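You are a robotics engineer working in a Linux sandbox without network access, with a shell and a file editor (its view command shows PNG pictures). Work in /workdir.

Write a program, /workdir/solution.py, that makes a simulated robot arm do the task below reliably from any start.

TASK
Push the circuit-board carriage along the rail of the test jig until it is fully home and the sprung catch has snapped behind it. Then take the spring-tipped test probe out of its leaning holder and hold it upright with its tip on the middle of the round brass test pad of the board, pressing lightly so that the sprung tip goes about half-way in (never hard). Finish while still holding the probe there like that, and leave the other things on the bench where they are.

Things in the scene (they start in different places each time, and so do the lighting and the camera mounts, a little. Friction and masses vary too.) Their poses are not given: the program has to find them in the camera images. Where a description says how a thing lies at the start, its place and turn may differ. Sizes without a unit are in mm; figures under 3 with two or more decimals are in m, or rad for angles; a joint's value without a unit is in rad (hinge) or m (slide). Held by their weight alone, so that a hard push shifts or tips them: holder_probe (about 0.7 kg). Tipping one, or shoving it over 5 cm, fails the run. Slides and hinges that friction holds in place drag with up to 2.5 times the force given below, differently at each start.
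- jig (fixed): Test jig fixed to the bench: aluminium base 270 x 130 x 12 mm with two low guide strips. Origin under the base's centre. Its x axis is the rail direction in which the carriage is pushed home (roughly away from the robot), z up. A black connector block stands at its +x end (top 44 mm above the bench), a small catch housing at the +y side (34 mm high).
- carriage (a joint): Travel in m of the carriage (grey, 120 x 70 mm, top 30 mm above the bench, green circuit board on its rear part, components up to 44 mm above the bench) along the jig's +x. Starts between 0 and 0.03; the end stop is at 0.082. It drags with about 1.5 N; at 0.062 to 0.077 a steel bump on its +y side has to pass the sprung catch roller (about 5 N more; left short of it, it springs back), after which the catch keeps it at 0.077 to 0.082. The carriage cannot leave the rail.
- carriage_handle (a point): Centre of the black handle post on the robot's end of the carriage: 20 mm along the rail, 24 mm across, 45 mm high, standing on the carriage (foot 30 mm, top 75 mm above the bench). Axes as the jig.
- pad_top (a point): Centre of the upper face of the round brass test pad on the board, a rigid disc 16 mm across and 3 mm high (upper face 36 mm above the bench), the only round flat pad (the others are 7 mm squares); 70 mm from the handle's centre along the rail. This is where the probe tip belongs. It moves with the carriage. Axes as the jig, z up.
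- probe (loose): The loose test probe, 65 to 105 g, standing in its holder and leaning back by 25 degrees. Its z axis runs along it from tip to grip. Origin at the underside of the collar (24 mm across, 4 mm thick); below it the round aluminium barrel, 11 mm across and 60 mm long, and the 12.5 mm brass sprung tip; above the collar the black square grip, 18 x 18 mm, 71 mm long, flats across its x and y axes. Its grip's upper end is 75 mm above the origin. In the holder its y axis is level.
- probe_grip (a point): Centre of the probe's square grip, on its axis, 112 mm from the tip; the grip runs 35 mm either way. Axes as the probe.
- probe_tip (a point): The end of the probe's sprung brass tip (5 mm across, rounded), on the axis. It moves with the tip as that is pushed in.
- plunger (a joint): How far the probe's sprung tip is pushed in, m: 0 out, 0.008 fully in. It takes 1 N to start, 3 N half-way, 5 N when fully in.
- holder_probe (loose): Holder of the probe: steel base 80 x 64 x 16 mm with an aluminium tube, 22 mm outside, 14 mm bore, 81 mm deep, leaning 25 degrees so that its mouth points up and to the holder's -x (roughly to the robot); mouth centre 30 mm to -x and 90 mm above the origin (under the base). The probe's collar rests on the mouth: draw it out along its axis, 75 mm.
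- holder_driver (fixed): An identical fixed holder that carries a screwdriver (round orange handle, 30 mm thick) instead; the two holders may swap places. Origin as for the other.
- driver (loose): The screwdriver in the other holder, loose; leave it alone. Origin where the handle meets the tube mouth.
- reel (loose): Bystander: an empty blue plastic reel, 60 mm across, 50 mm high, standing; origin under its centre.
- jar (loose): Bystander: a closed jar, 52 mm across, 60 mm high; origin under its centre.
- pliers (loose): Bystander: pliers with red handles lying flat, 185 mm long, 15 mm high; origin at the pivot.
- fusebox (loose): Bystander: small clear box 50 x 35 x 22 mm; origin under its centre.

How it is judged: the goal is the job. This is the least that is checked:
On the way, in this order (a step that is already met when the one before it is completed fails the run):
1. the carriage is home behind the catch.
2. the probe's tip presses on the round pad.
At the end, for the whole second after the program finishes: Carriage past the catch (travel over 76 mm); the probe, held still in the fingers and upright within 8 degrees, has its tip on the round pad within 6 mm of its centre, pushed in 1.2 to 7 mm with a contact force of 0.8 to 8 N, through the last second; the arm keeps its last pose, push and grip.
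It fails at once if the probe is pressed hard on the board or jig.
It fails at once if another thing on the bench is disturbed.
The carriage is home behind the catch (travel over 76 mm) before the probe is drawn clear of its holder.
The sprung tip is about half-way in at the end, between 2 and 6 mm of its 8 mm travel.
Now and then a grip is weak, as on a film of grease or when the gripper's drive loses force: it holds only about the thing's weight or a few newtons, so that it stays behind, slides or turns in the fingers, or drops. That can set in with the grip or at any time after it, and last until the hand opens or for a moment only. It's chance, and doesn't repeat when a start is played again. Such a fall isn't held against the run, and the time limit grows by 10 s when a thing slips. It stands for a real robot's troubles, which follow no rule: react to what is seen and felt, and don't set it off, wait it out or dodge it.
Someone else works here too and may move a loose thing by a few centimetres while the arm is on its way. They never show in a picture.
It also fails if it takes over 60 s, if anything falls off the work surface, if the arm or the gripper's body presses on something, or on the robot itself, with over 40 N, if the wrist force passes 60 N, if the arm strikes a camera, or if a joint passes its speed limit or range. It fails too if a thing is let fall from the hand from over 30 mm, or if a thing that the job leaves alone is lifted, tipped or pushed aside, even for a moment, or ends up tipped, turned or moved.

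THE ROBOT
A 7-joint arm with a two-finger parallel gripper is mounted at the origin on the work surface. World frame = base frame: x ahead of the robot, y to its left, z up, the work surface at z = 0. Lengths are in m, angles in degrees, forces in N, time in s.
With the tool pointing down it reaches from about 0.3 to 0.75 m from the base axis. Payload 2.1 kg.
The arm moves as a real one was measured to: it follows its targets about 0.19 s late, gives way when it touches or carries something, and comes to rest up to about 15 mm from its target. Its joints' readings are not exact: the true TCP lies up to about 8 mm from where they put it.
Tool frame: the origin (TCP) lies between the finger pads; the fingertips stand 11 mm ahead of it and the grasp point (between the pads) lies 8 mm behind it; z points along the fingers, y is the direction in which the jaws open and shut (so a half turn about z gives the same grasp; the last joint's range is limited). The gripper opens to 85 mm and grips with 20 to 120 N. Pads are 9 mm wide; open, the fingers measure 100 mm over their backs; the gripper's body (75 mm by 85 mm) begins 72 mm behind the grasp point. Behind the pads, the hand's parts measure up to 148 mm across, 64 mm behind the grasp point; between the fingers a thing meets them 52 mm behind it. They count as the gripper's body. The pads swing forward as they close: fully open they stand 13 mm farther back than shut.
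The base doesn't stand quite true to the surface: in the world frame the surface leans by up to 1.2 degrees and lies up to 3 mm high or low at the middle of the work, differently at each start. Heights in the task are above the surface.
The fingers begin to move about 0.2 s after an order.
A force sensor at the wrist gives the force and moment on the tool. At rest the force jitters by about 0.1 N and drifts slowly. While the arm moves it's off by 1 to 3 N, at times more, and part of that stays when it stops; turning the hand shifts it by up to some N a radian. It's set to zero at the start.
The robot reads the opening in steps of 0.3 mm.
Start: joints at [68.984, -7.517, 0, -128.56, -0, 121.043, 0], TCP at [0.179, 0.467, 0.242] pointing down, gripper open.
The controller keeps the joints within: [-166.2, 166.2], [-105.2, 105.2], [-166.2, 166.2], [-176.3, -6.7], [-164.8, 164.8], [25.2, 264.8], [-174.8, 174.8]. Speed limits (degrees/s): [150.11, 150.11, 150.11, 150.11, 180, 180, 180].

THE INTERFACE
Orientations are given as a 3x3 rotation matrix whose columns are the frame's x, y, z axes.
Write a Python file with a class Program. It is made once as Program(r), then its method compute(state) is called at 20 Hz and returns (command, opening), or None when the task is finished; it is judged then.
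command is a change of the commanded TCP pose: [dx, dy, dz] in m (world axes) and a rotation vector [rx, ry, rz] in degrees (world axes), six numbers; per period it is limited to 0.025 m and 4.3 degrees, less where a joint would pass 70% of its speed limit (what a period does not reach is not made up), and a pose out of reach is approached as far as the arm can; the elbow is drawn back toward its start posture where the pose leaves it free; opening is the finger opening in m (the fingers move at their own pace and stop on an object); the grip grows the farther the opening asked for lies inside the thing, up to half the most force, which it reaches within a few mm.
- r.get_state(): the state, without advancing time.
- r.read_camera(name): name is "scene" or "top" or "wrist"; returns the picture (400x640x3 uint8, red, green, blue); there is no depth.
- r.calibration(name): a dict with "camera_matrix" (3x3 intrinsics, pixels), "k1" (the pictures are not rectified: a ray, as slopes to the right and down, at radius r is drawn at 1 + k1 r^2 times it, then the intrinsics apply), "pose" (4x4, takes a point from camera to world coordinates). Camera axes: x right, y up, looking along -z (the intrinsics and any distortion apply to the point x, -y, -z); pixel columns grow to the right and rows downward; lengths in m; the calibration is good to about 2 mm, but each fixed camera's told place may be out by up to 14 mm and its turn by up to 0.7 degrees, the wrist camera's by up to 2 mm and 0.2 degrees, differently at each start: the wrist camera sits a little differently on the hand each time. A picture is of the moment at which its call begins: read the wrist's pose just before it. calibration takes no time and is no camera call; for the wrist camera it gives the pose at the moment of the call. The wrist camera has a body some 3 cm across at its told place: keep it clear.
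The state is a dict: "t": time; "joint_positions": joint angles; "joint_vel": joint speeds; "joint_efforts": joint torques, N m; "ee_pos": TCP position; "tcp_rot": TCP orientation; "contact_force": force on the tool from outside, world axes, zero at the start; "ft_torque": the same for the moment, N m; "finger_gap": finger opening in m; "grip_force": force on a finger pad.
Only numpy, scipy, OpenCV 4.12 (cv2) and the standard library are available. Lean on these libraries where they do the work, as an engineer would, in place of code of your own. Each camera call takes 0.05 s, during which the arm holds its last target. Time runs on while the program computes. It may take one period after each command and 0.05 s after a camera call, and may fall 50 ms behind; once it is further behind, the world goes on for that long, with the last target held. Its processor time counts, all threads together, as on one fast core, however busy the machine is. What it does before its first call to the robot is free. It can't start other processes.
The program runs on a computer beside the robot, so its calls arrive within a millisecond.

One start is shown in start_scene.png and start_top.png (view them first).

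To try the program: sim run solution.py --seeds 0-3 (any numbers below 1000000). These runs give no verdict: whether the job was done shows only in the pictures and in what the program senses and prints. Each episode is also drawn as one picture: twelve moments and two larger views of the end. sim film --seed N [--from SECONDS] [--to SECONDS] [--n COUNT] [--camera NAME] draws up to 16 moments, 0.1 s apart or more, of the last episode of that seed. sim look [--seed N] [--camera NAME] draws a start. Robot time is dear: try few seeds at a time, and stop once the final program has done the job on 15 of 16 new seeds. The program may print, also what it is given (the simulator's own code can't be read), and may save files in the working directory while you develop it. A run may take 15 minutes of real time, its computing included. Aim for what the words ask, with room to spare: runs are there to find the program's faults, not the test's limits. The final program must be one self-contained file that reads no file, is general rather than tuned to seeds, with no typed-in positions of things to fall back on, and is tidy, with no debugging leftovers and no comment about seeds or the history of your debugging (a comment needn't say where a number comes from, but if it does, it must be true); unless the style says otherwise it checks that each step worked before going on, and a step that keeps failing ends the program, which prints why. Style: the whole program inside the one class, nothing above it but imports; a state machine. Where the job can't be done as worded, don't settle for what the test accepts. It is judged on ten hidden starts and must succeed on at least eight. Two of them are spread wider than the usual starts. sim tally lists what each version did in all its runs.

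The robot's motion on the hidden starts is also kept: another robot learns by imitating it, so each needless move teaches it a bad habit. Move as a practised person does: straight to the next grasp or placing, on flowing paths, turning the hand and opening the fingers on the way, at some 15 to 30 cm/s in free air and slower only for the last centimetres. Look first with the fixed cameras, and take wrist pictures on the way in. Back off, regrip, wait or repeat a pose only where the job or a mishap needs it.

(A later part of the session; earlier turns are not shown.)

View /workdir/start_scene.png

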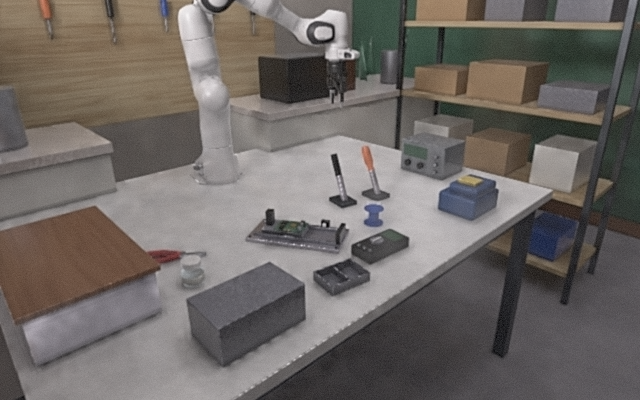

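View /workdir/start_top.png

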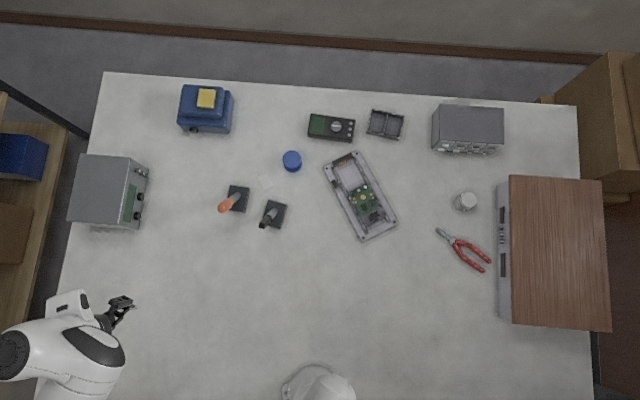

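```bash
cd /workdir && cp solution.py dev/sol_before_clean.py && sed -n 1,420p solution.py
```

```bash
cd /workdir && sed -n 421,760p solution.py
```

```bash
cd /workdir && sed -n '761,$p' solution.py; cat dev/go.sh dev/wrap.txt dev/h1.txt dev/ed.py
```

```text
from itertools import product
from types import SimpleNamespace

import cv2
import numpy as np
from scipy.interpolate import BSpline
from scipy.spatial.distance import cdist
from scipy.spatial.transform import Rotation


class Program:
    """Pushes the carriage home, then holds the test probe on the board's round pad.

    A state machine: each state is a generator that yields once per control period, having set
    self.target and self.opening, and returns the next state (None ends the program). Things are
    located by fitting the outlines of their known shapes to the pictures. A "station" is a hand
    pose as (x, y, z, yaw, pitch, roll), with the angles zero for a hand that points down.
    """

    PERIOD = 0.05
    TRIES = 5

    # The things (m, rad, N).
    LEAN = np.radians(25)
    MOUTH = (-0.030, 0, 0.090)
    TIP = (0, 0, -0.0725)
    PAD = (0, 0, 0.036)
    PAD_START = -0.020      # x of the pad on the jig at zero travel
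    PUSH_START = -0.1075    # x of the TCP when the fingertips then touch the handle
    PUSH_HEIGHT = 0.063
    HOME = 0.082
    PRELOAD, SPRING_RATE, HALF_IN = 1.0, 500.0, 0.004
    PROBE_WEIGHT = 0.8

    # The arm: Denavit-Hartenberg rows (a, d, alpha), and a rough model of its give, friction and
    # drag that was fitted to recorded moves.
    ARM = ((0, 0.333, 0), (0, 0, -90), (0, 0.316, 90), (0.0825, 0, 90),
           (-0.0825, 0.384, -90), (0, 0, 90), (0.088, 0, 90))
    TOOL_LENGTH = 0.2874
    JOINT_STIFFNESS = np.diag([40.0, 30, 50, 25, 35, 25, 10])
    TOOL_STIFFNESS = np.diag([150.0, 150, 150, 6, 6, 6])
    FRICTION = np.array([0.15, 0.4, 0.2, 0.7, 0.6, 0.7, 0.26])
    DRAG = np.array([1.7, 3.6, 1.0, 2.6, 1.1, 0.6, 0.4])
    GIVE = 0.001    # m per N, while pressing slowly down
    WRIST_SPAN = (0.235, 0.705)     # usable distance from shoulder to wrist
    WRIST_RADIUS = 0.19             # least distance of the wrist from the base axis
    FREE_SPEED, ACCELERATION, TURN_SPEED = 0.26, 0.6, 0.9
    CREEP = np.array([0.001, 0.001, 0.0006, 0.01, 0.01, 0.01])      # per period, at the pad

    # The hand; HAND_BALLS (x, y, z, radius) cover it, its camera and the wrist.
    DOWN = np.diag([1.0, -1, -1, 1])
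    WIDE, OPEN, NARROW, SHUT = 0.085, 0.046, 0.033, 0.0
    EMPTY = 0.010   # a smaller gap holds no probe
    HAND_BALLS = np.array([
        (0, 0, -110, 52), (0, 0, -160, 52), (0, 0, -220, 58), (-70, 0, -285, 75), (-84, 9, -162, 28),
        (0, 26, 0, 11), (0, -26, 0, 11), (0, 28, -28, 16), (0, -28, -28, 16),
        (0, 36, -55, 22), (0, -36, -55, 22), (0, 50, -78, 24), (0, -50, -78, 24)]) / 1000

    # The pictures' colour planes, and the doubt of an edge's place in pixels.
    DARK, GREEN, WARM = range(3)
    EDGE_NOISE = 1.5

    def __init__(self, r):
        cv2.setNumThreads(1)
        self.build_shapes()
        self.r, self.state, self.speed = r, None, 0.0
        self.sense(r.get_state())
        self.commanded = self.hand.copy()
        self.ease_off()
        self.opening = self.WIDE
        self.last_look = -np.inf
        self.exit = ()
        self.held = self.grasp_style = None
        self.entries = {}
        self.running = self.survey()

    def compute(self, state):
        self.sense(state)
        while True:
            try:
                next(self.running)
                return self.servo(), self.opening
            except StopIteration as finished:
                following = finished.value
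            if following is None:
                return None
            name = following.__name__
            self.entries[name] = self.entries.get(name, 0) + 1
            if self.entries[name] > self.TRIES:
                return self.report(f"giving up: step '{name}' has been tried {self.TRIES} times")
            self.running = following()

    def sense(self, state):
        if self.state is not None and state["t"] > self.now:
            self.speed = np.linalg.norm(state["ee_pos"] - self.hand[:3, 3]) / (state["t"] - self.now)
        self.state, self.now = state, state["t"]
        self.hand, self.force = self.hand_pose(state), np.array(state["contact_force"])

    def report(self, text, following=None):
        print(f"{self.now:5.1f} s: {text}")
        return following

    # ------------------------------------------------------------------ states

    def survey(self):
        """Finds the jig and the two holders with the fixed cameras."""
        top, scene = self.look("top"), self.look("scene")
        self.jig = self.find_jig(top)
        self.holder, self.driver = self.find_holders(top, scene)
        yield
        if self.jig is None or self.holder is None:
            return self.report("the jig or the probe's holder is not in the pictures", self.survey)
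        self.jig_from_top = self.jig.q.copy()
        return self.push_home

    def push_home(self):
        """Sweeps down behind the handle and pushes it, fingers shut, until the end stop is felt."""
        def route(turn, tilt):
            jig, start = self.jig_links(self.jig.q)[0], self.jig.q[6]
            steps = ((start - 0.04, 0.11, 0.22), (start - 0.036, 0, 0.12), (start - 0.004, 0, 0.06),
                     (max(0.046, start), 0, 0.09), (max(0.064, start), 0, 0.03), (self.HOME + 0.014, 0, 0.025))
            return [(jig @ self.pose((self.PUSH_START + x, 0, self.PUSH_HEIGHT + z), turn, -tilt) @ self.DOWN, speed)
                    for x, z, speed in steps]

        obstacles = self.obstacles(self.holder, self.driver)
        # Facing half-way between the rail and the arm's own direction keeps the elbow up.
        halfway = (self.bearing(self.jig.q) - self.jig.q[3]) / 2
        styles = product(halfway + np.radians((0, 20, -20, 45, -45)), np.radians((20, 14, 8, 2)))
        style = min(styles, key=lambda s: self.awkwardness([hand for hand, _ in route(*s)], obstacles, 0.04, 0.04))
        for time_left in self.follow(lambda: route(*style), obstacles, 0.05):
            self.opening = self.WIDE if self.target[2] > 0.15 else self.SHUT      # open, they hide less
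            jig = self.jig_links(self.jig.q)[0]
            travel = self.relative(jig, self.hand[:3, 3])[0] - self.PUSH_START
            resistance, stalled = -self.force @ jig[:3, 0], self.speed < 0.006
            if self.hand[2, 3] > 0.11:
                if self.glance_due(self.place(jig, (-0.05, 0, 0.03))):
                    self.track_jig(self.look("wrist"))
            elif not self.jig.sightings:
                self.opening = self.WIDE
                yield from self.look_down_on(self.jig.q[:3])
                self.track_jig(self.look("wrist"))
                return self.report("the jig was not seen on the way in", self.push_home)
            elif travel > self.HOME - 0.015 and resistance > (14.5 if stalled else 20):
                self.jig.q[6], self.jig.sightings = self.HOME, 0
                self.ease_off()
                self.exit = self.place(self.hand, [(-0.012, 0, -0.008), (-0.012, 0, -0.06)])
                return self.report("the carriage is at its end stop", self.grasp)
            if stalled and np.linalg.norm(self.force) > 25 or time_left < -1.5:
                break
            yield
        self.jig.q[6], self.jig.cov[6, 6] = min(self.travel_from_top(self.jig.q[6]), 0.062), 0.01 ** 2
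        yield from self.back_off(0.08, -self.hand[:3, 2])
        return self.report("the carriage did not reach its end stop", self.push_home)

    def grasp(self):
        """Comes in along the probe, following it with the wrist camera, and grips it."""
        def probe():
            return self.holder_links(self.holder.q)[2]

        def route(in_hand, below=np.inf):
            steps = ((0.125, 0.22), (0.085, 0.14), (0.03, 0.09), (0, 0.035))
            return [(probe() @ self.pose((0, 0, back)) @ np.linalg.inv(in_hand), speed)
                    for back, speed in steps if back <= below]

        def cost(style):
            height, twist, slant = style
            in_hand = self.grip_on(*style)
            hands = [hand for hand, _ in route(in_hand)] + [self.over_pad(in_hand, self.bearing(self.pad()), 0)]
            return (self.awkwardness(hands, self.obstacles(self.driver), 0.018, 0.01)
                    + 0.1 * height + 0.004 * abs(twist) + 0.02 * abs(slant))

        def miss():
            return self.relative(probe(), (self.hand @ in_hand)[:3, 3])

        def start_over(reason, following):
            self.opening = self.OPEN
            yield from self.back_off(0.12 - miss()[2], probe()[:3, 2])
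            return self.report(reason, following)

        if self.grasp_style is None:
            self.grasp_style = min(product((0.031, 0.042, 0.054), np.radians((0, 90, -90)),
                                           np.radians((0, 6, 12, 20, -8))), key=cost)
        height, _, slant = self.grasp_style
        in_hand = self.grip_on(*self.grasp_style)
        below = max(miss()[2] - 0.01, 0) if np.hypot(*miss()[:2]) < 0.008 else np.inf
        obstacles = self.obstacles(self.holder, self.driver) if below == np.inf else None
        for time_left in self.follow(lambda: route(in_hand, below), obstacles, 0.03):
            if self.target[2] > 0.08:
                self.opening = self.OPEN
            close = np.linalg.norm(miss()) < 0.09
            if self.glance_due(self.holder.q[:3]):
                before = probe()[:3, 3]
                self.track_holder(self.look("wrist"))
                if close and np.linalg.norm(probe()[:3, 3] - before) > 0.008:
                    return (yield from start_over("the holder has been moved", self.grasp))
            if close and (self.holder.misses > 2 or np.linalg.norm(self.force) > 8):
                return (yield from start_over("the probe is not where it was expected", self.grasp))
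            if time_left < 0 and abs(miss()).max() < 0.0025 or time_left < -1:
                break
            yield
        self.opening = self.SHUT
        yield
        if self.travel_from_top(self.HOME) < 0.068:
            self.jig.q[6] = 0.055
            return (yield from start_over("the carriage has sprung back", self.push_home))
        if not (yield from self.grip_closes()):
            yield from self.let_go()
            self.fell_at = self.holder.q[:3] - (0.06, 0, 0)
            return (yield from start_over("the fingers did not close on the grip", self.lose_probe))
        self.take(self.grip_on(height, 0, slant), height)
        self.exit = self.target[:3] + np.outer((0.02, 0.075, 0.115), probe()[:3, 2])
        return self.report("the probe is gripped", self.carry)

    def carry(self):
        """Draws the probe out along its axis and brings it upright, just above the pad."""
        def route(yaw):
            steps = ((0.085, 0.2), (0.045, 0.1), (0.022, 0.05), (0.009, 0.014))
            extra = 0.008 * self.held.unsure
            return [(self.over_pad(self.in_hand(), yaw, height + extra), speed) for height, speed in steps]

        obstacles = self.obstacles(self.driver)
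        yaw = min(self.bearing(self.pad()) + np.radians((0, 25, -25, 50, -50)),
                  key=lambda y: self.awkwardness([hand for hand, _ in route(y)], obstacles, 0.03))
        obstacles = np.vstack([obstacles, self.obstacles(self.holder)[:3]])
        for time_left in self.follow(lambda: route(yaw), obstacles, 0.03, exit_speed=0.11, end_speed=0.012):
            if self.state["finger_gap"] < self.EMPTY:
                return self.report("the probe has slipped out of the fingers", self.lose_probe)
            if self.glance_due():
                view = self.look("wrist")
                if self.track_held(view) and self.tip_in_holder():
                    return self.report("the probe slips while it is drawn", self.reseat)
                if self.in_wrist_view(self.pad()):
                    self.track_jig(view)
            if np.linalg.norm(self.tip() - self.pad()) < 0.05 and (self.force[2] > 5 or not self.jig.sightings):
                yield from self.back_off(0.04, (0, 0, 1))
                return self.report("the pad is not where it was expected", self.carry)
            if time_left <= 0:
                return self.press
            yield

    def press(self):
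        """Lowers the tip onto the pad and on, until spring force and travel say it is half in."""
        yaw, deadline = self.target[3], self.now + 12
        samples, settled = np.empty((0, 2)), 0
        while self.now < deadline:
            if self.state["finger_gap"] < self.EMPTY:
                return self.report("the probe has slipped out of the fingers", self.lose_probe)
            samples = np.vstack([samples, (self.tip()[2], self.force[2])])
            depths, push = self.plunger_depths(samples, self.pad()[2])
            samples = samples[(depths < -0.0005) | (np.arange(len(samples)) >= len(samples) - 24)]
            samples[:-24, 0] = np.inf       # older samples serve only as the force's zero
            depth, (*aside, height) = depths[-1], self.tip() - self.pad()
            aside, lean = np.hypot(*aside), np.degrees(np.arccos(min((self.hand @ self.in_hand())[2, 2], 1)))
            if height < -0.016 or depth > 0.002 and aside > 0.006:
                break
            wanted = -0.003 if aside > 0.003 and depth < 0 else self.HALF_IN
            goal = self.station(self.over_pad(self.in_hand(), yaw, height + depth - wanted))
            self.target = self.target + np.clip(goal - self.target, -self.CREEP, self.CREEP)
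            self.pressing += 0.4 * (self.spring(depth + self.hand[2, 3] - self.target[2]) - self.pressing)
            good = (abs(depth - self.HALF_IN) < 0.0006 and abs(push - self.spring(self.HALF_IN)) < 0.5
                    and aside < 0.003 and lean < 4 and self.speed < 0.003)
            settled = settled + 1 if good else 0
            if settled > 5:
                return self.report(f"done: tip {1000 * depth:.1f} mm in, {push:.1f} N, {1000 * aside:.1f} mm from the "
                                   f"pad's centre, lean {lean:.1f} deg, carriage at {1000 * self.jig.q[6]:.0f} mm")
            if self.glance_due():
                view = self.look("wrist")
                if self.track_held(view):
                    settled = 0
                if depth < 0:
                    self.track_jig(view)
            yield
        yield from self.back_off(0.04, (0, 0, 1))
        return self.report("the tip did not settle on the pad", self.carry)

    def reseat(self):
        """Stops the draw; a probe that is still well inside the bore goes back for a fresh grip."""
        def drawn():
            return self.relative(mouth, (self.hand @ self.in_hand())[:3, 3])[2]

        mouth, deadline = self.holder_links(self.holder.q)[1], self.now + 3
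        axis = mouth[:3, 2]
        while self.speed > 0.02 and self.now < deadline:
            yield
        self.track_held(self.look("wrist"))
        if drawn() > 0.05:
            self.exit = [self.target[:3] + 0.05 * axis]
            return self.report("it is too far out to be put back", self.carry)
        while drawn() > 0.008 and self.force @ axis < 4 and self.now < deadline:
            if self.state["finger_gap"] < self.EMPTY:
                break
            ahead = (self.target[:3] - self.hand[:3, 3]) @ axis
            self.target[:3] -= np.clip(drawn() + ahead - 0.004, 0, 0.003) * axis
            yield
            if self.glance_due():
                self.track_held(self.look("wrist"))
        yield from self.let_go()
        return self.grasp

    def lose_probe(self):
        """Stops and opens the emptied hand, and looks whether the probe has stayed in its holder."""
        if self.held is not None:
            self.fell_at = self.tip()
        yield from self.let_go()
        if self.probe_in_holder(self.look("wrist")):
            return self.report("the probe is still in its holder", self.grasp)
        return self.find_fallen

    def find_fallen(self):
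        """Looks down where the probe was lost, then at its holder and at places round about."""
        self.opening = self.WIDE
        round_about = self.fell_at + ((-0.16, 0, 0), (0, -0.25, 0), (0.16, 0, 0))
        for place in (self.fell_at, self.holder.q[:3] - (0.06, 0, 0), *round_about):
            yield from self.look_down_on(place)
            view = self.look("wrist")
            if self.probe_in_holder(view):
                return self.report("the probe is in its holder", self.grasp)
            self.fallen = self.find_lying(view)
            if self.fallen is not None:
                return self.pick_up
        return self.report("giving up: the fallen probe is not to be seen")

    def pick_up(self):
        """Takes the lying probe with the fingers slanted to its tip, so that it can be held upright."""
        def route(slant):
            x, y, z, yaw, pitch = self.fallen.q[:5]
            bearing = self.bearing((x, y))
            turn = np.clip((yaw - bearing + np.pi) % (2 * np.pi) - np.pi, -2.8, 2.8)
            hand = self.pose((x, y, z), bearing + turn, np.pi / 2 + pitch + slant) @ self.DOWN
            steps = ((0.13, 0.2), (0.045, 0.09), (0.015, 0.03), (-0.014, 0.02))
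            return [(self.pose((0, 0, up)) @ hand, speed) for up, speed in steps]

        def cost(slant, margin=0.015):
            return self.awkwardness([hand for hand, _ in route(slant)[:-1]], obstacles, margin)

        obstacles = np.vstack([self.obstacles(self.driver), self.obstacles(self.holder)[:4]])
        slant = min(np.radians((-58, -66, -74)), key=cost)
        if cost(slant, 0) > 0.008:
            return self.report("giving up: the probe lies where the hand cannot get at it")
        self.fell_at, zero = self.fallen.q[:3].copy(), 0.0
        for time_left in self.follow(lambda: route(slant), obstacles, 0.03):
            above = self.hand[2, 3] - self.fallen.q[2]
            self.opening = self.WIDE if above > 0.15 else self.NARROW
            if above > 0.03:
                zero += 0.2 * (self.force[2] - zero)
                if self.glance_due(self.fallen.q[:3]):
                    self.track(self.look("wrist"), self.fallen)
            if self.force[2] - zero > (3 if above < 0.03 else 7) or time_left < -0.2:
                break       # the fingertips have met what the probe lies on
            yield
        self.ease_off()
        self.target[2] += 0.002
        if not (yield from self.grip_closes()):
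            yield from self.let_go()
            return self.report("the fingers did not close on the grip", self.find_fallen)
        seen = np.linalg.inv(self.hand) @ self.fallen.links(self.fallen.q)[0]
        height = -seen[0, 3] / seen[0, 2]
        reach = self.place(seen, (0, 0, height))[2]
        self.take(self.grip_on(height, 0, np.arctan2(-seen[0, 2], -seen[2, 2]), reach), height, doubt=3)
        self.exit = self.target[:3] + np.outer((0.05, 0.17), (0, 0, 1))
        return self.report("the probe is picked up", self.carry)

    # ---------------------------------------------------------- parts of states

    def go_to(self, hand, speed, obstacles=None):
        for time_left in self.follow(lambda: [(hand, speed)], obstacles, 0.03):
            if time_left < -0.2:
                return
            yield

    def back_off(self, distance, direction):
        self.ease_off()
        yield from self.go_to(self.pose(np.multiply(distance, direction)) @ self.hand, 0.15)

    def look_down_on(self, point):
        """Brings the wrist camera high over a place on the bench."""
        bearing, radius = self.bearing(point), np.clip(np.hypot(*point[:2]), 0.35, 0.68)
        self.ease_off()
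        if self.hand[2, 3] < 0.2:
            self.exit = [self.hand[:3, 3] - 0.06 * self.hand[:3, 2]]
        yield from self.go_to(self.pose(yaw=bearing) @ self.pose((radius, 0, 0.27)) @ self.DOWN,
                              self.FREE_SPEED, self.obstacles(self.holder, self.driver))

    def grip_closes(self):
        """Shuts the fingers; returns whether they stopped at the width of the probe's grip."""
        self.opening, deadline = self.SHUT, self.now + 1.2
        while self.now < deadline:
            gap = self.state["finger_gap"]
            yield
            if gap < 0.03 and abs(self.state["finger_gap"] - gap) < 0.0005:
                break
        return 0.012 < self.state["finger_gap"] < 0.021

    def let_go(self):
        self.opening, self.held, deadline = self.OPEN, None, self.now + 1
        while self.now < deadline and self.state["finger_gap"] < self.OPEN - 0.004:
            yield

    def spring(self, depth):
        """The force on the tip when it is pushed in by a depth."""
        return np.clip(depth / 0.0003, 0, 1) * self.PRELOAD + np.maximum(depth, 0) * self.SPRING_RATE

    def plunger_depths(self, samples, expected):
        """Fits the spring's law to (tip height, force) samples, given the pad's expected height.

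        Returns how far the tip was in at each sample (negative: above the pad) and the force now."""
        heights, forces = samples.T
        surfaces = heights[-1] + np.arange(-0.012, 0.012, 0.0001)
        depths = surfaces[:, None] - heights
        rest = forces - self.spring(depths)
        zeros = rest.mean(axis=1)
        costs = np.square((rest - zeros[:, None]) / 0.5).sum(axis=1) + np.square((surfaces - expected) / 0.003)
        best = costs.argmin()
        return depths[best], forces[-6:].mean() - zeros[best]

    # ------------------------------------------------------------ hand and probe

    def grip_on(self, height, twist, slant, reach=-0.008):
        """The probe's pose in the hand when its point at a height is held at tool z = reach."""
        return self.pose((0, 0, reach)) @ self.DOWN @ self.pose(pitch=-slant) @ self.pose((0, 0, -height), twist)
```

```text

    def take(self, in_hand, height, doubt=1):
        """Starts to track the probe in the hand: q shifts it and turns it about the held spot."""
        pivot = in_hand @ self.pose((0, 0, height))
        self.held = self.thing(
            self.probe_shape,
            lambda q: [pivot @ self.pose((0, 0, 0), *q[3:]) @ self.pose(q[:3] - (0, 0, height))],
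            np.zeros(6), (0.0015 * doubt, 0.0015, 0.002 * doubt, 0.005, 0.02 * doubt, 0.008))
        self.held.unsure = doubt > 1

    def in_hand(self):
        return self.held.links(self.held.q)[0]

    def tip(self):
        """Where the held probe's tip is, or would be if it were not pushed in."""
        return self.place(self.hand @ self.in_hand(), self.TIP)

    def tip_in_holder(self):
        *aside, out = self.relative(self.holder_links(self.holder.q)[1], self.tip())
        return np.hypot(*aside) < 0.02 and out < 0

    def pad(self):
        return self.place(self.jig_links(self.jig.q)[1], self.PAD)

    def over_pad(self, in_hand, yaw, height):
        """The hand pose, at a yaw, that holds the probe upright with its tip above the pad."""
        x, y, z = self.DOWN[:3, :3] @ in_hand[:3, 2]
        hand = self.pose(yaw=yaw, pitch=-np.arcsin(x), roll=np.arctan2(y, z)) @ self.DOWN
        hand[:3, 3] = self.pad() + (0, 0, height) - self.place(hand @ in_hand, self.TIP)
        return hand

    # ------------------------------------------------------------------ motion

    def station(self, hand):
        yaw, pitch, roll = Rotation.from_matrix((hand @ self.DOWN)[:3, :3]).as_euler("ZYX")
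        bearing = self.bearing(hand[:3, 3])
        return np.r_[hand[:3, 3], bearing + (yaw - bearing + np.pi) % (2 * np.pi) - np.pi, pitch, roll]

    def hands(self, stations):
        """Hand poses of an array of stations."""
        poses = np.tile(np.eye(4), (len(stations), 1, 1))
        poses[:, :3, :3] = Rotation.from_euler("ZYX", stations[:, 3:6]).as_matrix()
        poses[:, :3, 3] = stations[:, :3]
        return poses @ self.DOWN

    def obstacles(self, *holders):
        """Centres of 16 mm balls along the holders' tubes and what stands in them."""
        line = np.outer(np.arange(-0.06, 0.081, 0.02), (0, 0, 1))
        return np.vstack([self.place(self.holder_links(h.q)[1], line if h is self.driver else line[:-1])
                          for h in holders])

    def clearances(self, hands, obstacles):
        """For each hand pose, the gap between the obstacles and the hand with what it holds."""
        balls = self.HAND_BALLS
        if self.held is not None:
            barrel = self.place(self.in_hand(), np.outer((0, 0.3, 0.6, 0.9), self.TIP))
            balls = np.vstack([balls, np.c_[barrel, np.full(4, 0.01)]])
        centres = np.einsum("nij,bj->nbi", hands[:, :3, :3], balls[:, :3]) + hands[:, None, :3, 3]
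        gaps = cdist(centres.reshape(-1, 3), obstacles).min(axis=1).reshape(len(hands), -1)
        return (gaps - balls[:, 3]).min(axis=1) - 0.016

    def awkwardness(self, hands, obstacles, margin, spare_reach=0.0):
        """By how much the poses fall short of the margin to the obstacles or strain the reach."""
        hands = np.array(hands)
        axes = hands[:, :3, 2]
        flanges = hands[:, :3, 3] - self.TOOL_LENGTH * axes - (0, 0, self.ARM[0][1])
        sideways = np.cross(axes, np.cross(flanges, axes))
        wrists = flanges - self.ARM[6][0] * sideways / np.linalg.norm(sideways, axis=1, keepdims=True)
        spans = np.linalg.norm(wrists, axis=1)
        reserves = (spans.min() - self.WRIST_SPAN[0], self.WRIST_SPAN[1] - spans.max(),
                    np.hypot(*wrists.T[:2]).min() - self.WRIST_RADIUS)
        return (max(0, margin - self.clearances(hands, obstacles).min())
                + 0.5 * sum(max(0, spare_reach - reserve) for reserve in reserves))

    def follow(self, route, obstacles=None, margin=0.0, exit_speed=0.2, end_speed=0.0):
        """Moves the target along a spline; gives the time left each period, on past the end.

        The spline leaves by self.exit, arches over the obstacles and ends along route(), a list
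        of (hand pose, speed) that is read again each period so that new sightings bend it."""
        head = [np.r_[point, self.target[3:], exit_speed] for point in (self.target[:3], *self.exit)]
        self.exit = ()

        def knots():
            tail = [np.r_[self.station(hand), speed] for hand, speed in route()]
            way = (tail[0] - head[-1])[:6]
            # Before a large tilt the hand is turned first, or the wrist would flip over.
            turns = (0.95, 1) if way[4] < -1 else (0.25, 0.85)
            middle = [np.r_[head[-1][:6] + way * (gone, gone, gone, turn, tilt, tilt), self.FREE_SPEED]
                      for gone, turn, tilt in zip((0.2, 0.8), turns, (0.25, 0.85))]
            return np.array(head + middle + tail)

        def arched(outward, upward):
            offsets = np.zeros_like(points)
            for k in (len(head), len(head) + 1):
                offsets[k, :3] = *(outward * points[k, :2] / np.hypot(*points[k, :2])), upward
            return offsets

        def cost(offsets):
            hands = self.hands(crossing @ (points + offsets))
            return (sum(self.awkwardness(part, obstacles, margin, 0.02) for part in np.split(hands, 3))
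                    + 0.15 * np.linalg.norm(offsets[len(head)]))

        points = knots()
        count, arch = len(points), 0
        spline = BSpline(np.r_[0, 0, np.linspace(0, 1, count - 1), 1, 1], np.eye(count), 2)
        if obstacles is not None:
            crossing = spline(np.linspace(len(head) - 1, len(head) + 1, 24) / (count - 2))
            arch = min((arched(*size) for size in product((0, 0.04, 0.08), np.arange(0, 0.2, 0.02))), key=cost)
        points += arch
        shares = np.linspace(0, 1, 200)
        times = self.timetable(spline(shares) @ points, end_speed)
        clock, before = 0.0, self.now - self.PERIOD
        while True:
            pending = knots() + arch - points
            size = np.linalg.norm(pending[-1, :3])
            points += pending * min(0.3, 0.006 / (size + 1e-9))
            near = np.linalg.norm(points[-1, :3] - self.target[:3]) < 0.13
            clock += min(self.now - before, 2 * self.PERIOD) / (1 + near * (size / 0.008) ** 2)
            before = self.now
            self.target = (spline(np.interp(clock, times, shares)) @ points)[:6]
            yield times[-1] - clock

    def timetable(self, path, end_speed):
        """Times for a dense path, within its speeds and the limits on turning and acceleration."""
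        steps = np.diff(path[:, :6], axis=0) * np.repeat((1, 0.02), 3)
        lengths = np.linalg.norm(steps, axis=1) + 1e-9
        bends = np.linalg.norm(np.gradient(steps / lengths[:, None], axis=0), axis=1) / lengths
        turns = np.linalg.norm(np.diff(path[:, 3:6], axis=0), axis=1) / lengths
        speeds = np.r_[0, np.min([path[1:, 6], np.sqrt(1.5 * self.ACCELERATION / (bends + 1e-9)),
                                  self.TURN_SPEED / (turns + 1e-9)], axis=0)[:-1], end_speed]
        gains = 2 * self.ACCELERATION * lengths
        for k, gain in enumerate(gains):
            speeds[k + 1] = min(speeds[k + 1], np.sqrt(speeds[k] ** 2 + gain))
        for k, gain in reversed(list(enumerate(gains))):
            speeds[k] = min(speeds[k], np.sqrt(speeds[k + 1] ** 2 + gain))
        return np.r_[0, np.cumsum(2 * lengths / (speeds[:-1] + speeds[1:] + 1e-6))]

    def jacobian(self, joints):
        frame, frames = np.eye(4), []
        for (a, d, alpha), angle in zip(self.ARM, joints):
            frame = frame @ self.pose((a, 0, 0), roll=np.radians(alpha)) @ self.pose((0, 0, d), angle)
            frames.append(frame)
        axes, origins = np.array(frames)[:, :3, 2], np.array(frames)[:, :3, 3]
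        return np.c_[np.cross(axes, self.place(frame, (0, 0, self.TOOL_LENGTH)) - origins), axes].T

    @staticmethod
    def twist(start, end):
        """Shift and rotation vector, in world axes, from one pose to another."""
        return np.r_[end[:3, 3] - start[:3, 3],
                     Rotation.from_matrix(end[:3, :3] @ start[:3, :3].T).as_rotvec()]

    def ease_off(self):
        """Makes the hand's present pose the target, and lets any push on the command fade."""
        self.target = self.station(self.hand)
        self.past_targets = [np.r_[self.now - self.PERIOD, self.target]]
        self.bias, self.error, self.pressing = np.zeros(6), np.zeros(6), 0.0
        self.rates, self.sliding = np.zeros(7), np.zeros(7)
        self.fading = self.twist(self.hand, self.commanded)

    def servo(self):
        """The command toward the target, offset against joint friction and the error measured."""
        self.past_targets = self.past_targets[-12:] + [np.r_[self.now, self.target]]
        times, *columns = np.transpose(self.past_targets)
        moments = self.now - np.linspace(0.175, 0.255, 9)[:, None] + (-0.07, 0, 0.07)
        due = np.transpose([np.interp(moments, times, column).mean(axis=1) for column in columns])
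        nearest = due[np.linalg.norm(due[:, :3] - self.hand[:3, 3], axis=1).argmin()]
        expected, previous, target = self.hands(np.array([nearest, self.past_targets[-2][1:], self.target]))
        speed = np.linalg.norm(due[0, :3] - due[-1, :3]) / 0.08
        elapsed = np.clip(times[-1] - times[-2], self.PERIOD, 2 * self.PERIOD)
        error = self.twist(self.hand, expected) / (1 + (speed / 0.12) ** 2)
        self.bias += 2.5 * elapsed * error
        self.fading *= 0.6
        offset = self.fading + self.bias + 0.45 * error + 0.04 * (error - self.error) / elapsed
        self.error = error

        joints = np.radians(self.state["joint_positions"])
        ahead = np.linalg.pinv(self.jacobian(joints), 0.01) @ self.twist(self.hand, target)
        jacobian = self.jacobian(joints + ahead)
        inverse = np.linalg.pinv(jacobian, 0.01)
        moves = inverse @ self.twist(previous, target)
        self.rates += 0.7 * (moves / elapsed - self.rates)
        self.sliding += (np.sign(moves) - self.sliding) * (1 - np.exp(-abs(moves) / 0.003))
        offset[2] -= self.GIVE * self.pressing
        load = (self.held is not None) * self.PROBE_WEIGHT
        torques = self.FRICTION * self.sliding + self.DRAG * self.rates + load * jacobian[2]
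        offset += jacobian @ np.linalg.solve(self.JOINT_STIFFNESS + jacobian.T @ self.TOOL_STIFFNESS @ jacobian, torques)

        # Steps are kept within the controller's limits, since it drops what exceeds them.
        step = self.twist(self.commanded, self.shifted(target, offset))
        step /= max(1, np.linalg.norm(step[:3]) / 0.022, np.degrees(np.linalg.norm(step[3:])) / 4,
                    np.degrees(abs(inverse @ step).max()) / 4.2)
        self.commanded = self.shifted(self.commanded, step)
        return np.r_[step[:3], np.degrees(step[3:])]

    @staticmethod
    def shifted(pose, twist):
        moved = pose.copy()
        moved[:3, :3] = Rotation.from_rotvec(twist[3:]).as_matrix() @ pose[:3, :3]
        moved[:3, 3] += twist[:3]
        return moved

    # ---------------------------------------------------------------- geometry

    @staticmethod
    def pose(position=(0, 0, 0), yaw=0.0, pitch=0.0, roll=0.0):
        matrix = np.eye(4)
        matrix[:3, :3] = Rotation.from_euler("ZYX", (yaw, pitch, roll)).as_matrix()
        matrix[:3, 3] = position
        return matrix

    @staticmethod
    def place(pose, points):
        return np.asarray(points) @ pose[:3, :3].T + pose[:3, 3]

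    @staticmethod
    def relative(pose, points):
        return (points - pose[:3, 3]) @ pose[:3, :3]

    @staticmethod
    def bearing(point):
        return np.arctan2(point[1], point[0])

    @staticmethod
    def box(xs, ys, zs):
        """Corners of a box whose bounds are given in mm."""
        return np.array(list(product(xs, ys, zs))) / 1000

    @staticmethod
    def cylinder(radius, zs, x=0, y=0):
        """Rim points of an upright cylinder (a disc, for one height) given in mm."""
        turns = np.arange(16) * np.pi / 8
        return np.array([(x + radius * np.cos(a), y + radius * np.sin(a), z)
                         for z in zs for a in turns]) / 1000

    @staticmethod
    def shape(*parts):
        """Joins convex parts, each (vertices, link, colour plane or None, hides others)."""
        vertices, links, planes, solid = zip(*parts)
        sizes = [len(v) for v in vertices]
        return SimpleNamespace(vertices=np.vstack(vertices), link=np.repeat(links, sizes),
                               parts=np.split(np.arange(sum(sizes)), np.cumsum(sizes)[:-1]),
                               planes=planes, solid=solid)

    def build_shapes(self):
        box, cylinder, dark = self.box, self.cylinder, self.DARK
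        squares = ((8, 27.5), (-4, 27.5), (-4, -27.5), (-16, -27.5))
        self.jig_shape = self.shape(
            *[(cylinder(4, [14], x, y), 0, dark, False) for x in (-126, 126) for y in (-56, 56)],
            (box((119, 131), (-35, 35), (12, 44)), 0, dark, True),
            (box((52, 76), (51, 64), (12, 34)), 0, dark, True),
            (box((-80, -60), (-12, 12), (30, 75)), 1, dark, True),
            (box((-49, 35), (-33, 33), [33]), 1, self.GREEN, False),
            (cylinder(8, [36]), 1, self.WARM, False),
            *[(box((x - 3.5, x + 3.5), (y - 3.5, y + 3.5), [33.5]), 1, self.WARM, False)
              for x, y in squares])
        holder = ((box((-40, 40), (-32, 32), (0, 16)), 0, dark, True),
                  (cylinder(11, (-82, 0)), 1, None, True))
        grip, collar = box((-9, 9), (-9, 9), (4, 75)), cylinder(12, (0, 4))
        self.holder_shape = self.shape(*holder, (grip, 2, dark, True), (collar, 2, dark, True))
        self.driver_shape = self.shape(
            *holder, (np.vstack([cylinder(11, (0, 92)), cylinder(15, (45, 75))]), 2, self.WARM, True))
        self.grip_shape = self.shape((grip, 2, dark, True))
        black, barrel = ((grip, 0, dark, True), (collar, 0, dark, True)), cylinder(5.5, (-60, 0))
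        self.probe_shape = self.shape(*black, (barrel, 0, dark, True))
        self.lying_shape = self.shape(*black, (barrel, 0, None, True),
                                      (cylinder(2.5, (-72, -60)), 0, self.WARM, True))

    def jig_links(self, q):
        """Frames of the jig and, under the round pad, of the carriage."""
        jig = self.pose(q[:3], *q[3:6])
        return [jig, jig @ self.pose((self.PAD_START + q[6], 0, 0))]

    def holder_links(self, q):
        """Frames of a holder, of its mouth and of the tool that sits loosely in it."""
        base = self.pose(q[:3], *q[3:6])
        mouth = base @ self.pose(self.MOUTH, pitch=-self.LEAN)
        return [base, mouth, mouth @ self.pose(pitch=q[6], roll=q[7])]

    @staticmethod
    def thing(shape, links, q, spread):
        """A tracked thing: parameters q place its links; spread is their doubt when first seen."""
        return SimpleNamespace(shape=shape, links=links, q=np.array(q, float),
                               spread=np.array(spread), cov=np.diag(np.square(spread)), sightings=0, misses=0)

    def vertices(self, thing, q):
        frames = np.array(thing.links(q))[thing.shape.link]
        return np.einsum("nij,nj->ni", frames[:, :3, :3], thing.shape.vertices) + frames[:, :3, 3]

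    # ------------------------------------------------------------------ vision

    def look(self, camera):
        """Takes a picture and splits it into dark, green and warm (brass, orange) planes."""
        state, calibration = self.r.get_state(), self.r.calibration(camera)
        picture = cv2.GaussianBlur(self.r.read_camera(camera).astype(np.float32), (3, 3), 0.6)
        bench = np.percentile(picture[100:300:6, 100:540:6], 75, axis=(0, 1)).tolist()
        red, green, blue = (plane / (level + 1) for plane, level in zip(cv2.split(picture), bench))
        grey = (red + green + blue) / 3
        dark = 4 * (1 - grey)
        warm = 3 * np.maximum(red - blue, 0) / (grey + 0.07)
        green = 7 * np.maximum(green - np.maximum(red, (red + blue) / 2), 0) / (grey + 0.07)
        planes = np.stack([dark, green, warm])
        view = SimpleNamespace(planes=planes, matrix=np.array(calibration["camera_matrix"]),
                               k1=calibration["k1"], pose=np.array(calibration["pose"]),
                               hand=self.hand_pose(state), hidden=np.zeros(grey.shape, np.uint8))
        cv2.rectangle(view.hidden, (0, 0), grey.shape[::-1], 1, 6)
        if camera == "wrist":
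            for part in self.finger_boxes(state["finger_gap"]):
                self.hide(view, self.place(view.hand, part))
        self.sense(self.r.get_state())
        self.last_look = self.now
        return view

    @staticmethod
    def hand_pose(state):
        hand = np.eye(4)
        hand[:3, :3], hand[:3, 3] = state["tcp_rot"], state["ee_pos"]
        return hand

    def finger_boxes(self, gap):
        """Boxes, in the tool frame, around what the wrist camera sees of the gripper."""
        half, back = 500 * gap, 13 * (gap / 0.085) ** 2
        finger = (self.box((-5, 5), (half - 1, half + 9), (-50, 12 - back)),
                  self.box((-10, 10), (half, half + 17), (-60, -18 - back)),
                  np.vstack([self.box((-18, 18), (half - 1, half + 28), [-42 - back]),
                             self.box((-18, 18), (half / 2 + 3, 76), [-72])]))
        return [part * (1, side, 1) for part in finger for side in (-1, 1)]

    def hide(self, view, points):
        hull = cv2.convexHull(self.project(view, points).astype(np.int32))
        cv2.fillConvexPoly(view.hidden, hull, 1)

    @staticmethod
    def to_pixels(view, x, y, z):
        """Pixel columns and rows of points given in the camera's frame."""
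        depth = np.maximum(-z, 0.01)
        right, down = x / depth, -y / depth
        gain = 1 + view.k1 * np.minimum(right * right + down * down, 2)
        (fx, _, cx), (_, fy, cy) = view.matrix[:2].tolist()
        return fx * gain * right + cx, fy * gain * down + cy
```

```text
    def project(self, view, points):
        local = (points - view.pose[:3, 3]) @ view.pose[:3, :3]
        return np.stack(self.to_pixels(view, *local.T), -1)

    @staticmethod
    def back_project(view, pixel, height):
        right, down = cv2.undistortPoints(np.array([[pixel]], float), view.matrix,
                                          np.array([view.k1, 0, 0, 0])).ravel()
        ray = view.pose[:3, :3] @ (right, -down, -1)
        return view.pose[:3, 3] + ray * (height - view.pose[2, 3]) / ray[2]

    @staticmethod
    def flat_index(view, columns, rows):
        height, width = view.hidden.shape
        return (np.clip(rows + 0.5, 0, height - 1).astype(np.int32) * width
                + np.clip(columns + 0.5, 0, width - 1).astype(np.int32))

    def outline(self, view, thing, q, count):
        """Points on the thing's outline: as blends of its vertices, with normals and planes."""
        shape = thing.shape
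        pixels = self.project(view, self.vertices(thing, q))
        hulls = [part[cv2.convexHull(pixels[part].astype(np.float32), returnPoints=False).ravel()]
                 for part in shape.parts]
        first, second = np.concatenate(hulls), np.concatenate([np.roll(h, -1) for h in hulls])
        owner = np.repeat(np.arange(len(hulls)), [len(h) for h in hulls])
        sides = pixels[second] - pixels[first]
        lengths = np.linalg.norm(sides, axis=1) + 1e-9
        normals = sides[:, ::-1] * (1, -1) / lengths[:, None]
        ends = np.cumsum(lengths * [shape.planes[k] is not None for k in owner])
        along = (np.arange(count) + 0.5) * ends[-1] / count
        side = np.searchsorted(ends, along)
        rest = (ends[side] - along) / lengths[side]
        blend = np.zeros((count, len(pixels)))
        blend[np.arange(count), first[side]] = rest
        blend[np.arange(count), second[side]] += 1 - rest
        outside = (blend @ pixels) @ normals.T - np.sum(pixels[first] * normals, axis=1)
        shown = np.ones(count, bool)
        for k in np.flatnonzero(shape.solid):
            shown &= (owner[side] == k) | (outside[:, owner == k].max(axis=1) > 0.5)
        side = side[shown]
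        return blend[shown], normals[side], np.array([shape.planes[k] for k in owner[side]], int)

    @staticmethod
    def around(reach, step):
        """A grid of level shifts, and its step, for search()."""
        grid = np.arange(-reach, reach + step / 2, step)
        shifts = np.array(list(product(grid, grid, [0])))
        return shifts[np.linalg.norm(shifts, axis=1) < reach + 1e-6], step

    def search(self, view, thing, guesses, shifts, step):
        """Tries each guess at each shift; returns the best contrast along the outline and its q."""
        local_shifts = (shifts @ view.pose[:3, :3]).astype(np.float32)
        planes, shown = view.planes.ravel(), 1 - view.hidden.ravel()
        best = (-1.0, thing.q)
        for q in guesses:
            blend, normals, plane = self.outline(view, thing, q, 110)
            local = (blend @ self.vertices(thing, q) - view.pose[:3, 3]) @ view.pose[:3, :3]
            margin = max(1.2, 0.8 * step * view.matrix[0, 0] / abs(local[:, 2].mean()))
            du, dv = (margin * normals).T.astype(np.float32)
            u, v = self.to_pixels(view, *(local.astype(np.float32).T[:, None] + local_shifts.T[..., None]))
            inner, outer = self.flat_index(view, u - du, v - dv), self.flat_index(view, u + du, v + dv)
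            offset = plane * view.hidden.size
            contrast = np.clip(planes[inner + offset] - planes[outer + offset], -0.5, 1)
            seen = shown[inner] & shown[outer]
            scores = (contrast * seen).mean(axis=1) / (0.5 + 0.5 * seen.mean(axis=1))
            if scores.max() > best[0]:
                best = (scores.max(), np.r_[q[:3] + shifts[scores.argmax()], q[3:]])
        return best

    def fit(self, view, thing, q, cov, reaches=(7, 4, 3)):
        """Draws the outline onto the picture's edges, from the prior (q, cov).

        Returns the share of the visible outline that lies on edges, and the new q and cov."""
        prior, stiffness = q, np.linalg.inv(cov)
        stacked = view.planes.reshape(-1, view.planes.shape[2])
        for reach in reaches:
            blend, normals, plane = self.outline(view, thing, q, 260)
            pixels = self.project(view, blend @ self.vertices(thing, q))
            offsets = np.arange(-reach - 1, reach + 1.25, 0.5)
            u, v = (pixels.T[..., None] + normals.T[..., None] * offsets).astype(np.float32)
            shown = ~view.hidden.ravel()[self.flat_index(view, u, v)].any(axis=1)
            if shown.sum() < 24:
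                return 0.0, prior, cov
            v += (plane * view.hidden.shape[0])[:, None]
            profiles = cv2.remap(stacked, u, v, cv2.INTER_LINEAR)
            falls, offsets = profiles[:, :-4] - profiles[:, 4:], offsets[2:-2]
            peak = np.argmax(falls * np.exp(-0.5 * (offsets / reach) ** 2), axis=1)
            strength = falls[np.arange(len(peak)), peak]
            crest = np.maximum(falls - 0.5 * strength[:, None], 1e-9) * (abs(offsets - offsets[peak, None]) <= 2)
            gaps = crest @ offsets / crest.sum(axis=1)
            found = shown & (strength > 0.2)
            jacobian = np.stack([
                np.sum((self.project(view, blend @ self.vertices(thing, q + d)) - pixels) * normals, axis=1)
                for d in 1e-5 * np.eye(len(q))], axis=1) / 1e-5
            change = np.zeros(len(q))
            for scale in (reach, reach / 2, reach / 3, reach / 4):
                weights = found * np.clip(strength, 0, 1) / (1 + ((gaps - jacobian @ change) / scale) ** 2)
                weighted = jacobian.T * weights / self.EDGE_NOISE ** 2
                information = weighted @ jacobian + stiffness
                change = np.linalg.solve(information, weighted @ gaps + stiffness @ (prior - q))
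            q = q + change
        on_edge = found & (abs(gaps - jacobian @ change) < 1.5)
        return on_edge.sum() / shown.sum(), q, np.linalg.inv(information)

    @staticmethod
    def turned(q, turns):
        return [np.r_[q[:3], q[3] + turn, q[4:]] for turn in np.radians(turns)]

    # ---------------------------------------------------- finding and tracking

    def spots(self, view, plane, size, height, count):
        """The strongest patches of about a size in a colour plane, as places within reach."""
        sigma = 0.3 * size * view.matrix[0, 0] / view.pose[2, 3]
        response = cv2.GaussianBlur(plane, (0, 0), sigma) - cv2.GaussianBlur(plane, (0, 0), 1.6 * sigma)
        rows, columns = np.nonzero((response == cv2.dilate(response, np.ones((11, 11)))) & (response > 0.03))
        order = np.argsort(-response[rows, columns])
        places = [self.back_project(view, pixel, height) for pixel in zip(columns[order], rows[order])]
        return [p for p in places if p[0] > 0.2 and 0.25 < np.hypot(*p[:2]) < 0.85][:count]

    def find_jig(self, top):
        jig = self.thing(self.jig_shape, self.jig_links, np.zeros(7),
                         (0.015, 0.015, 0.005, 0.1, 0.012, 0.012, 0.01))
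        found = []
        for x, y, _ in self.spots(top, top.planes[self.GREEN], 0.075, self.PAD[2], 3):
            guesses = []
            for yaw, travel in product(np.radians(range(-80, 81, 5)), (0.006, 0.022)):
                along = 0.007 - self.PAD_START - travel
                guesses.append(np.array([x + along * np.cos(yaw), y + along * np.sin(yaw), 0, yaw, 0, 0, travel]))
            _, q = self.search(top, jig, guesses, *self.around(0.012, 0.004))
            found.append(self.fit(top, jig, q, jig.cov, (3, 2, 2)))
        share, jig.q, _ = max(found, key=lambda f: f[0], default=(0, None, None))
        self.dbg = [round(f[0], 2) for f in found]
        return jig if share > 0.38 else None

    def find_holders(self, top, scene):
        """The probe's holder and the screwdriver's, told apart by the colour of what they carry."""
        spread = (0.015, 0.015, 0.005, 0.2, 0.012, 0.012, 0.03, 0.02)
        holder, driver = (self.thing(shape, self.holder_links, np.zeros(8), spread)
                          for shape in (self.holder_shape, self.driver_shape))
        places = self.spots(top, top.planes[self.DARK], 0.075, 0.016, 10)
        rough = [self.search(top, holder, self.turned(np.r_[x, y, np.zeros(6)], range(-80, 81, 10)), *self.around(0.024, 0.004))
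                 for x, y, _ in places]
        candidates = [q for _, q in sorted(rough, key=lambda f: -f[0])[:4]]

        def rated(thing, q):
            score, q = self.search(top, thing, self.turned(q, (-8, -4, 0, 4, 8)), *self.around(0.008, 0.004))
            _, q, _ = self.fit(top, thing, q, thing.cov, (3, 2))
            return score + self.search(scene, thing, [q], *self.around(0.06, 0.005))[0], q

        for thing in (driver, holder):
            score, thing.q = max((rated(thing, q) for q in candidates), key=lambda f: f[0], default=(0, None))
            self.dbg.append(round(score, 2))
            if score < 1.1:
                return None, None
            candidates = [q for q in candidates if np.linalg.norm(q[:2] - thing.q[:2]) > 0.05]
        return holder, driver

    def find_lying(self, view):
        """The lying probe: a black bar in line with a brass speck. q is about the grip's centre."""
        def links(q):
            return [self.pose(q[:3], q[3], np.pi / 2 + q[4]) @ self.pose((0, 0, -0.04), q[5])]

        def sample(plane, points):
            return plane.ravel()[self.flat_index(view, *self.project(view, points).T)]

        def at(plane, along, across=0.0):
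            return sample(plane, centres + along * axes + across * np.cross((0, 0, 1), axes))

        dark, green, warm = view.planes
        black = (dark - green - warm) * (1 - view.hidden)
        size = round(0.014 * view.matrix[0, 0] / view.pose[2, 3])
        brass = cv2.dilate(cv2.morphologyEx(warm, cv2.MORPH_TOPHAT, np.ones((size, size))), np.ones((size, size)))
        places = np.mgrid[0.2:0.85:0.005, -0.6:0.6:0.005, 0.011:0.05:0.025].reshape(3, -1).T
        places = places[(sample(black, places) > 1.4) & (np.hypot(*places.T[:2]) < 0.85)]
        yaws = np.tile(np.radians(np.arange(0, 360, 5)), len(places))
        centres, axes = np.repeat(places, 72, axis=0), np.c_[np.cos(yaws), np.sin(yaws), 0 * yaws]
        for along in (0.028, -0.028, 0.014, -0.014):
            kept = at(black, along) > 1.4
            centres, axes, yaws = centres[kept], axes[kept], yaws[kept]
        grip = np.mean([at(black, along) for along in (-0.02, 0, 0.02)], axis=0)
        paler = (product((-0.024, -0.008, 0.008, 0.024), (-0.015, 0.015)),      # beside the grip
                 ((0.044, 0), (0.05, 0)), ((-0.052, 0), (-0.07, 0), (-0.09, 0)))    # past its two ends
        scores = sum(np.mean([np.clip(grip - at(dark, *point), -1, 1) for point in points], axis=0)
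                     for points in paler) + 1.5 * np.minimum(at(brass, -0.106) / 0.6, 1)
        probe = self.thing(self.lying_shape, links, np.zeros(6), (0.01, 0.01, 0.012, 0.1, 0.08, 0.1))
        fits = [self.fit(view, probe, np.r_[centres[k], yaws[k], 0, 0], probe.cov)
                for k in np.argsort(-scores)[:24] if scores[k] > 3.8]
        share, probe.q, probe.cov = max(fits, key=lambda f: f[0], default=(0, None, None))
        self.dbg3 = scores.max(initial=0), share
        probe.sightings = 1
        return probe if share > 0.8 else None

    def probe_in_holder(self, view):
        """Whether a wrist picture shows the probe's grip standing in its holder."""
        grip = self.thing(self.grip_shape, self.holder_links, self.holder.q, self.holder.spread)
        score = self.search(view, grip, [grip.q], *self.around(0.008, 0.002))[0]
        self.dbg5 = score
        return score > 0.4

    def travel_from_top(self, otherwise):
        """The carriage's travel as the top camera sees it, unless the arm hides too much of it."""
        guesses = [np.r_[self.jig_from_top[:6], travel] for travel in np.arange(0, 0.087, 0.004)]
        score, q = self.search(self.look("top"), self.jig, guesses, *self.around(0, 0.004))
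        self.dbg4 = score, q[6]
        return q[6] if score > 0.27 else otherwise

    def in_wrist_view(self, point):
        x, y, z = self.relative(np.array(self.r.calibration("wrist")["pose"]), point)
        return abs(x) < -0.62 * z and abs(y) < -0.4 * z

    def glance_due(self, point=None):
        """Whether it is time for a wrist picture, and the point, if one is given, is in view."""
        return self.now - self.last_look > 0.19 and (point is None or self.in_wrist_view(point))

    def track(self, view, thing, reach=0, turns=()):
        """Updates a thing from a wrist picture, searching around it if it is new or has moved."""
        share = 0
        if thing.sightings:
            thing.cov[:3, :3] += 0.0006 ** 2 * np.eye(3)
            thing.cov[3:6, 3:6] += 0.002 ** 2 * np.eye(3)
            share, q, cov = self.fit(view, thing, thing.q, thing.cov)
        if share < 0.6 and reach:
            score, q = self.search(view, thing, self.turned(thing.q, turns), *self.around(reach, 0.004))
            share, q, cov = self.fit(view, thing, q, np.diag(thing.spread ** 2))
            share *= score > (0.15 if thing is self.jig else 0.5)
        if share < 0.6:
            thing.misses += 1
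            return False
        thing.q, thing.cov, thing.sightings, thing.misses = q, cov, thing.sightings + 1, 0
        return True

    def track_jig(self, view):
        """Tracks the jig; its first sighting also tells how far the top camera's places are off."""
        before = self.jig.q[:3].copy()
        self.track(view, self.jig, 0 if self.jig.sightings > 1 else 0.044, (-4, 0, 4))
        if not self.holder.sightings:
            for thing in (self.holder, self.driver):
                thing.q[:3] += self.jig.q[:3] - before

    def track_holder(self, view):
        """Tracks the probe's holder, with the identical one masked out."""
        self.hide(view, self.vertices(self.driver, self.driver.q)[self.driver_shape.parts[0]])
        self.track(view, self.holder, 0.064, (-20, -10, 0, 10, 20))

    def gauge_slip(self, own):
        """Where the probe has slid or turned to in the fingers, or None if it has stayed.

        Judged by the marks on it (in mm): the grip's ribs and end, the collar, the barrel's end."""
        dark = cv2.blur(own.planes[self.DARK], (9, 1))
        above, below = np.roll(dark, 2, axis=0), np.roll(dark, -2, axis=0)
        across = cv2.Sobel(own.planes[self.DARK], -1, 1, 0) / 16
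        rib, black = np.clip(1.5 * (dark - np.maximum(above, below)), 0, 0.6), np.clip(dark - 1.8, -0.5, 0)
        marks = [*[((-9.5, 0, z + 0.5), rib) for z in range(20, 61, 10)],
                 *[((-9, 0, z), black) for z in (8, 26, 46, 68)],
                 *[((-4, 11.3 * side, 2), np.clip(-side * across, 0, 0.5)) for side in (-1, 1)],
                 ((-12, 0, 0), np.clip((below - above) / 1.5, 0, 1)),
                 ((9, 0, 74.5), np.clip((above - below) / 3, 0, 1)),
                 ((-5.5, 0, -60), np.clip(abs(below - above), 0, 0.5))]
        held, tip = self.held, self.place(self.in_hand(), self.TIP)

        def best_of(shifts, slides, turns):
            frames = np.array([held.links(np.r_[0, held.q[1], 0, held.q[3], turn, held.q[5]])[0] for turn in turns])
            offsets = np.array(list(product(shifts, [0], slides))) @ frames[:, :3, :3].transpose(0, 2, 1)

            def placed(point):
                return (offsets + (frames[:, :3, :3] @ point + frames[:, :3, 3])[:, None]).reshape(-1, 3)

            moves = np.linalg.norm(placed(self.TIP) - tip, axis=1)
            scores = -10 * moves
            for point, response in marks:
                scores += response.ravel()[self.flat_index(own, *self.project(own, placed(np.divide(point, 1000))).T)]
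            turn, shift, slide = np.unravel_index(scores.argmax(), (len(turns), len(shifts), len(slides)))
            q = np.r_[shifts[shift], held.q[1], slides[slide], held.q[3], turns[turn], held.q[5]]
            return q, scores.max(), scores[moves < 0.002].max(initial=0)

        q, best, unmoved = best_of(held.q[:1], np.arange(-0.055, 0.03, 0.0005), np.radians(np.arange(-30, 60, 0.5)))
        if best < max(1.6, unmoved + 0.7):
            return None
        return best_of(np.arange(-0.009, 0.0095, 0.001), q[2] + np.arange(-0.02, 0.02, 0.0006),
                       q[4] + np.radians(np.arange(-8, 8, 0.5)))[0]

    def track_held(self, view):
        """Updates the probe's pose in the hand and masks it out; returns whether it has slipped."""
        own = SimpleNamespace(**{**vars(view), "pose": np.linalg.inv(view.hand) @ view.pose})
        held = self.held
        if not held.q.any():    # the first look shows how the grasp came out
            _, held.q, _ = self.fit(own, held, held.q, held.cov)
        slipped_to = self.gauge_slip(own)
        if slipped_to is not None:
            held.q, held.cov, held.sightings, held.unsure = slipped_to, np.diag(held.spread ** 2), 0, True
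        if held.sightings < 4:
            share, q, cov = self.fit(own, held, held.q, held.cov, (5, 3))
            if share > 0.8:
                held.q, held.cov, held.sightings = q, cov, held.sightings + 1
        for part in held.shape.parts:
            self.hide(own, self.vertices(held, held.q)[part])
        return slipped_to is not None
#!/bin/bash
cd /workdir; cat solution.py dev/wrap.txt $2 > dev/logged.py; sim run dev/logged.py --seeds $1 > /tmp/o.txt
python3 - <<'P'
import re,os
t=open('/tmp/o.txt').read()
for b in re.split(r'(?m)^(?=seed \d+:)',t):
    m=re.match(r'seed (\d+):.*?(/workdir/data/run_\d+.pkl)',b,re.S)
    if m: os.rename(m[2],'/workdir/data/r%s.pkl'%m[1])
P
grep -v -e 'data/run_' -e 'printed:' /tmp/o.txt | sed 's/(forces smoothed.*limit)//'

import pickle, time; np.set_printoptions(suppress=True,legacy="1.25")
Base=Program
class Rec:
    def __init__(s,r): s.r=r; s.ims=[]
    def get_state(s): return s.r.get_state()
    def calibration(s,n): return s.r.calibration(n)
    def read_camera(s,n):
        st=s.r.get_state();c=s.r.calibration(n);im=s.r.read_camera(n);s.ims.append(dict(n=n,st=st,c=c,im=im,fits=[]));return im
class Program(Base):
    def __init__(s,r):
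        s.log=[];s.dbg=None;super().__init__(Rec(r))
    def fit(s,view,th,q,cov,*a,**k):
        o=super().fit(view,th,q,cov,*a,**k)
        name=[k for k,v in vars(s).items() if v is th.shape][0]
        s.r.ims[-1]['fits'].append((name,o[0],o[1].copy(),[s.project(view,s.vertices(th,o[1]))[p] for p in th.shape.parts] if s.r.ims[-1]['n']=='wrist' else [],th.links(o[1])))
        return o
    def hook(s,o): return o
    def compute(s,st):
        t=time.process_time()
        try: o=s.hook(super().compute(st))
        except Exception:
            import traceback;print(traceback.format_exc());o=None
        s.log.append(dict(st=st,now=s.now,target=s.target.copy(),cmd=s.commanded.copy(),bias=s.bias.copy(),state=s.running.__name__,dbg=s.dbg,cpu=time.process_time()-t))
        if o is None:
            fn='/workdir/data/run_%d.pkl'%int(s.r.ims[0]['im'].astype(int).sum());pickle.dump((s.log,s.r.ims if len(s.r.ims)<78 else s.r.ims[:2]+s.r.ims[16:88]),open(fn,'wb'));print(fn)
        return o
    def track_held(s,v):
        o=super().track_held(v); s.r.ims[-1]['held']=(o,getattr(s,'dbg2',None),s.held.q.copy())
        if o: print('%.2f slip'%s.now,(s.held.q*1e3).round(1),s.state['grip_force'])
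        return o
    def take(s,h,x,**k):
        print('  take',(h[:3,3]*1e3).round(1),h[:3,2].round(2),np.round(s.grasp_style,3),getattr(s,"dbg4",0),'J',s.state['joint_positions'].round()); return super().take(h,x,**k)
    def report(s,t,f=None):
        if 'holder' in t: t+=' %s'%getattr(s,'dbg5','')
        if t.startswith('done'): t+=' | vision %.1f'%(1e3*(s.pad()-s.tip())[2])+' %s'%(s.held.q*1e3).round(1)
        return super().report(t,f)
    def hook(s,o):
        if o is not None and s.running.__name__=='carry' and s.entries['carry']==1:
            d=np.linalg.norm((s.tip()-s.pad())[:2])
            if not hasattr(s,'t0') and d<DIST and np.linalg.norm(s.tip()-s.holder_links(s.holder.q)[1][:3,3])>.08: s.t0=s.now
            if hasattr(s,'t0') and s.now<s.t0+.3: return o[0],.026
        return o
DIST=0.45
F='/workdir/solution.py'
def rep(a,b,n=1):
    s=open(F).read(); assert s.count(a)>=1,a; assert n!=1 or s.count(a)==1,('many',a); open(F,'w').write(s.replace(a,b))
def between(a,b,new):
    s=open(F).read(); i=s.index(a); j=s.index(b,i) if b else len(s); open(F,'w').write(s[:i]+new+s[j:])
```

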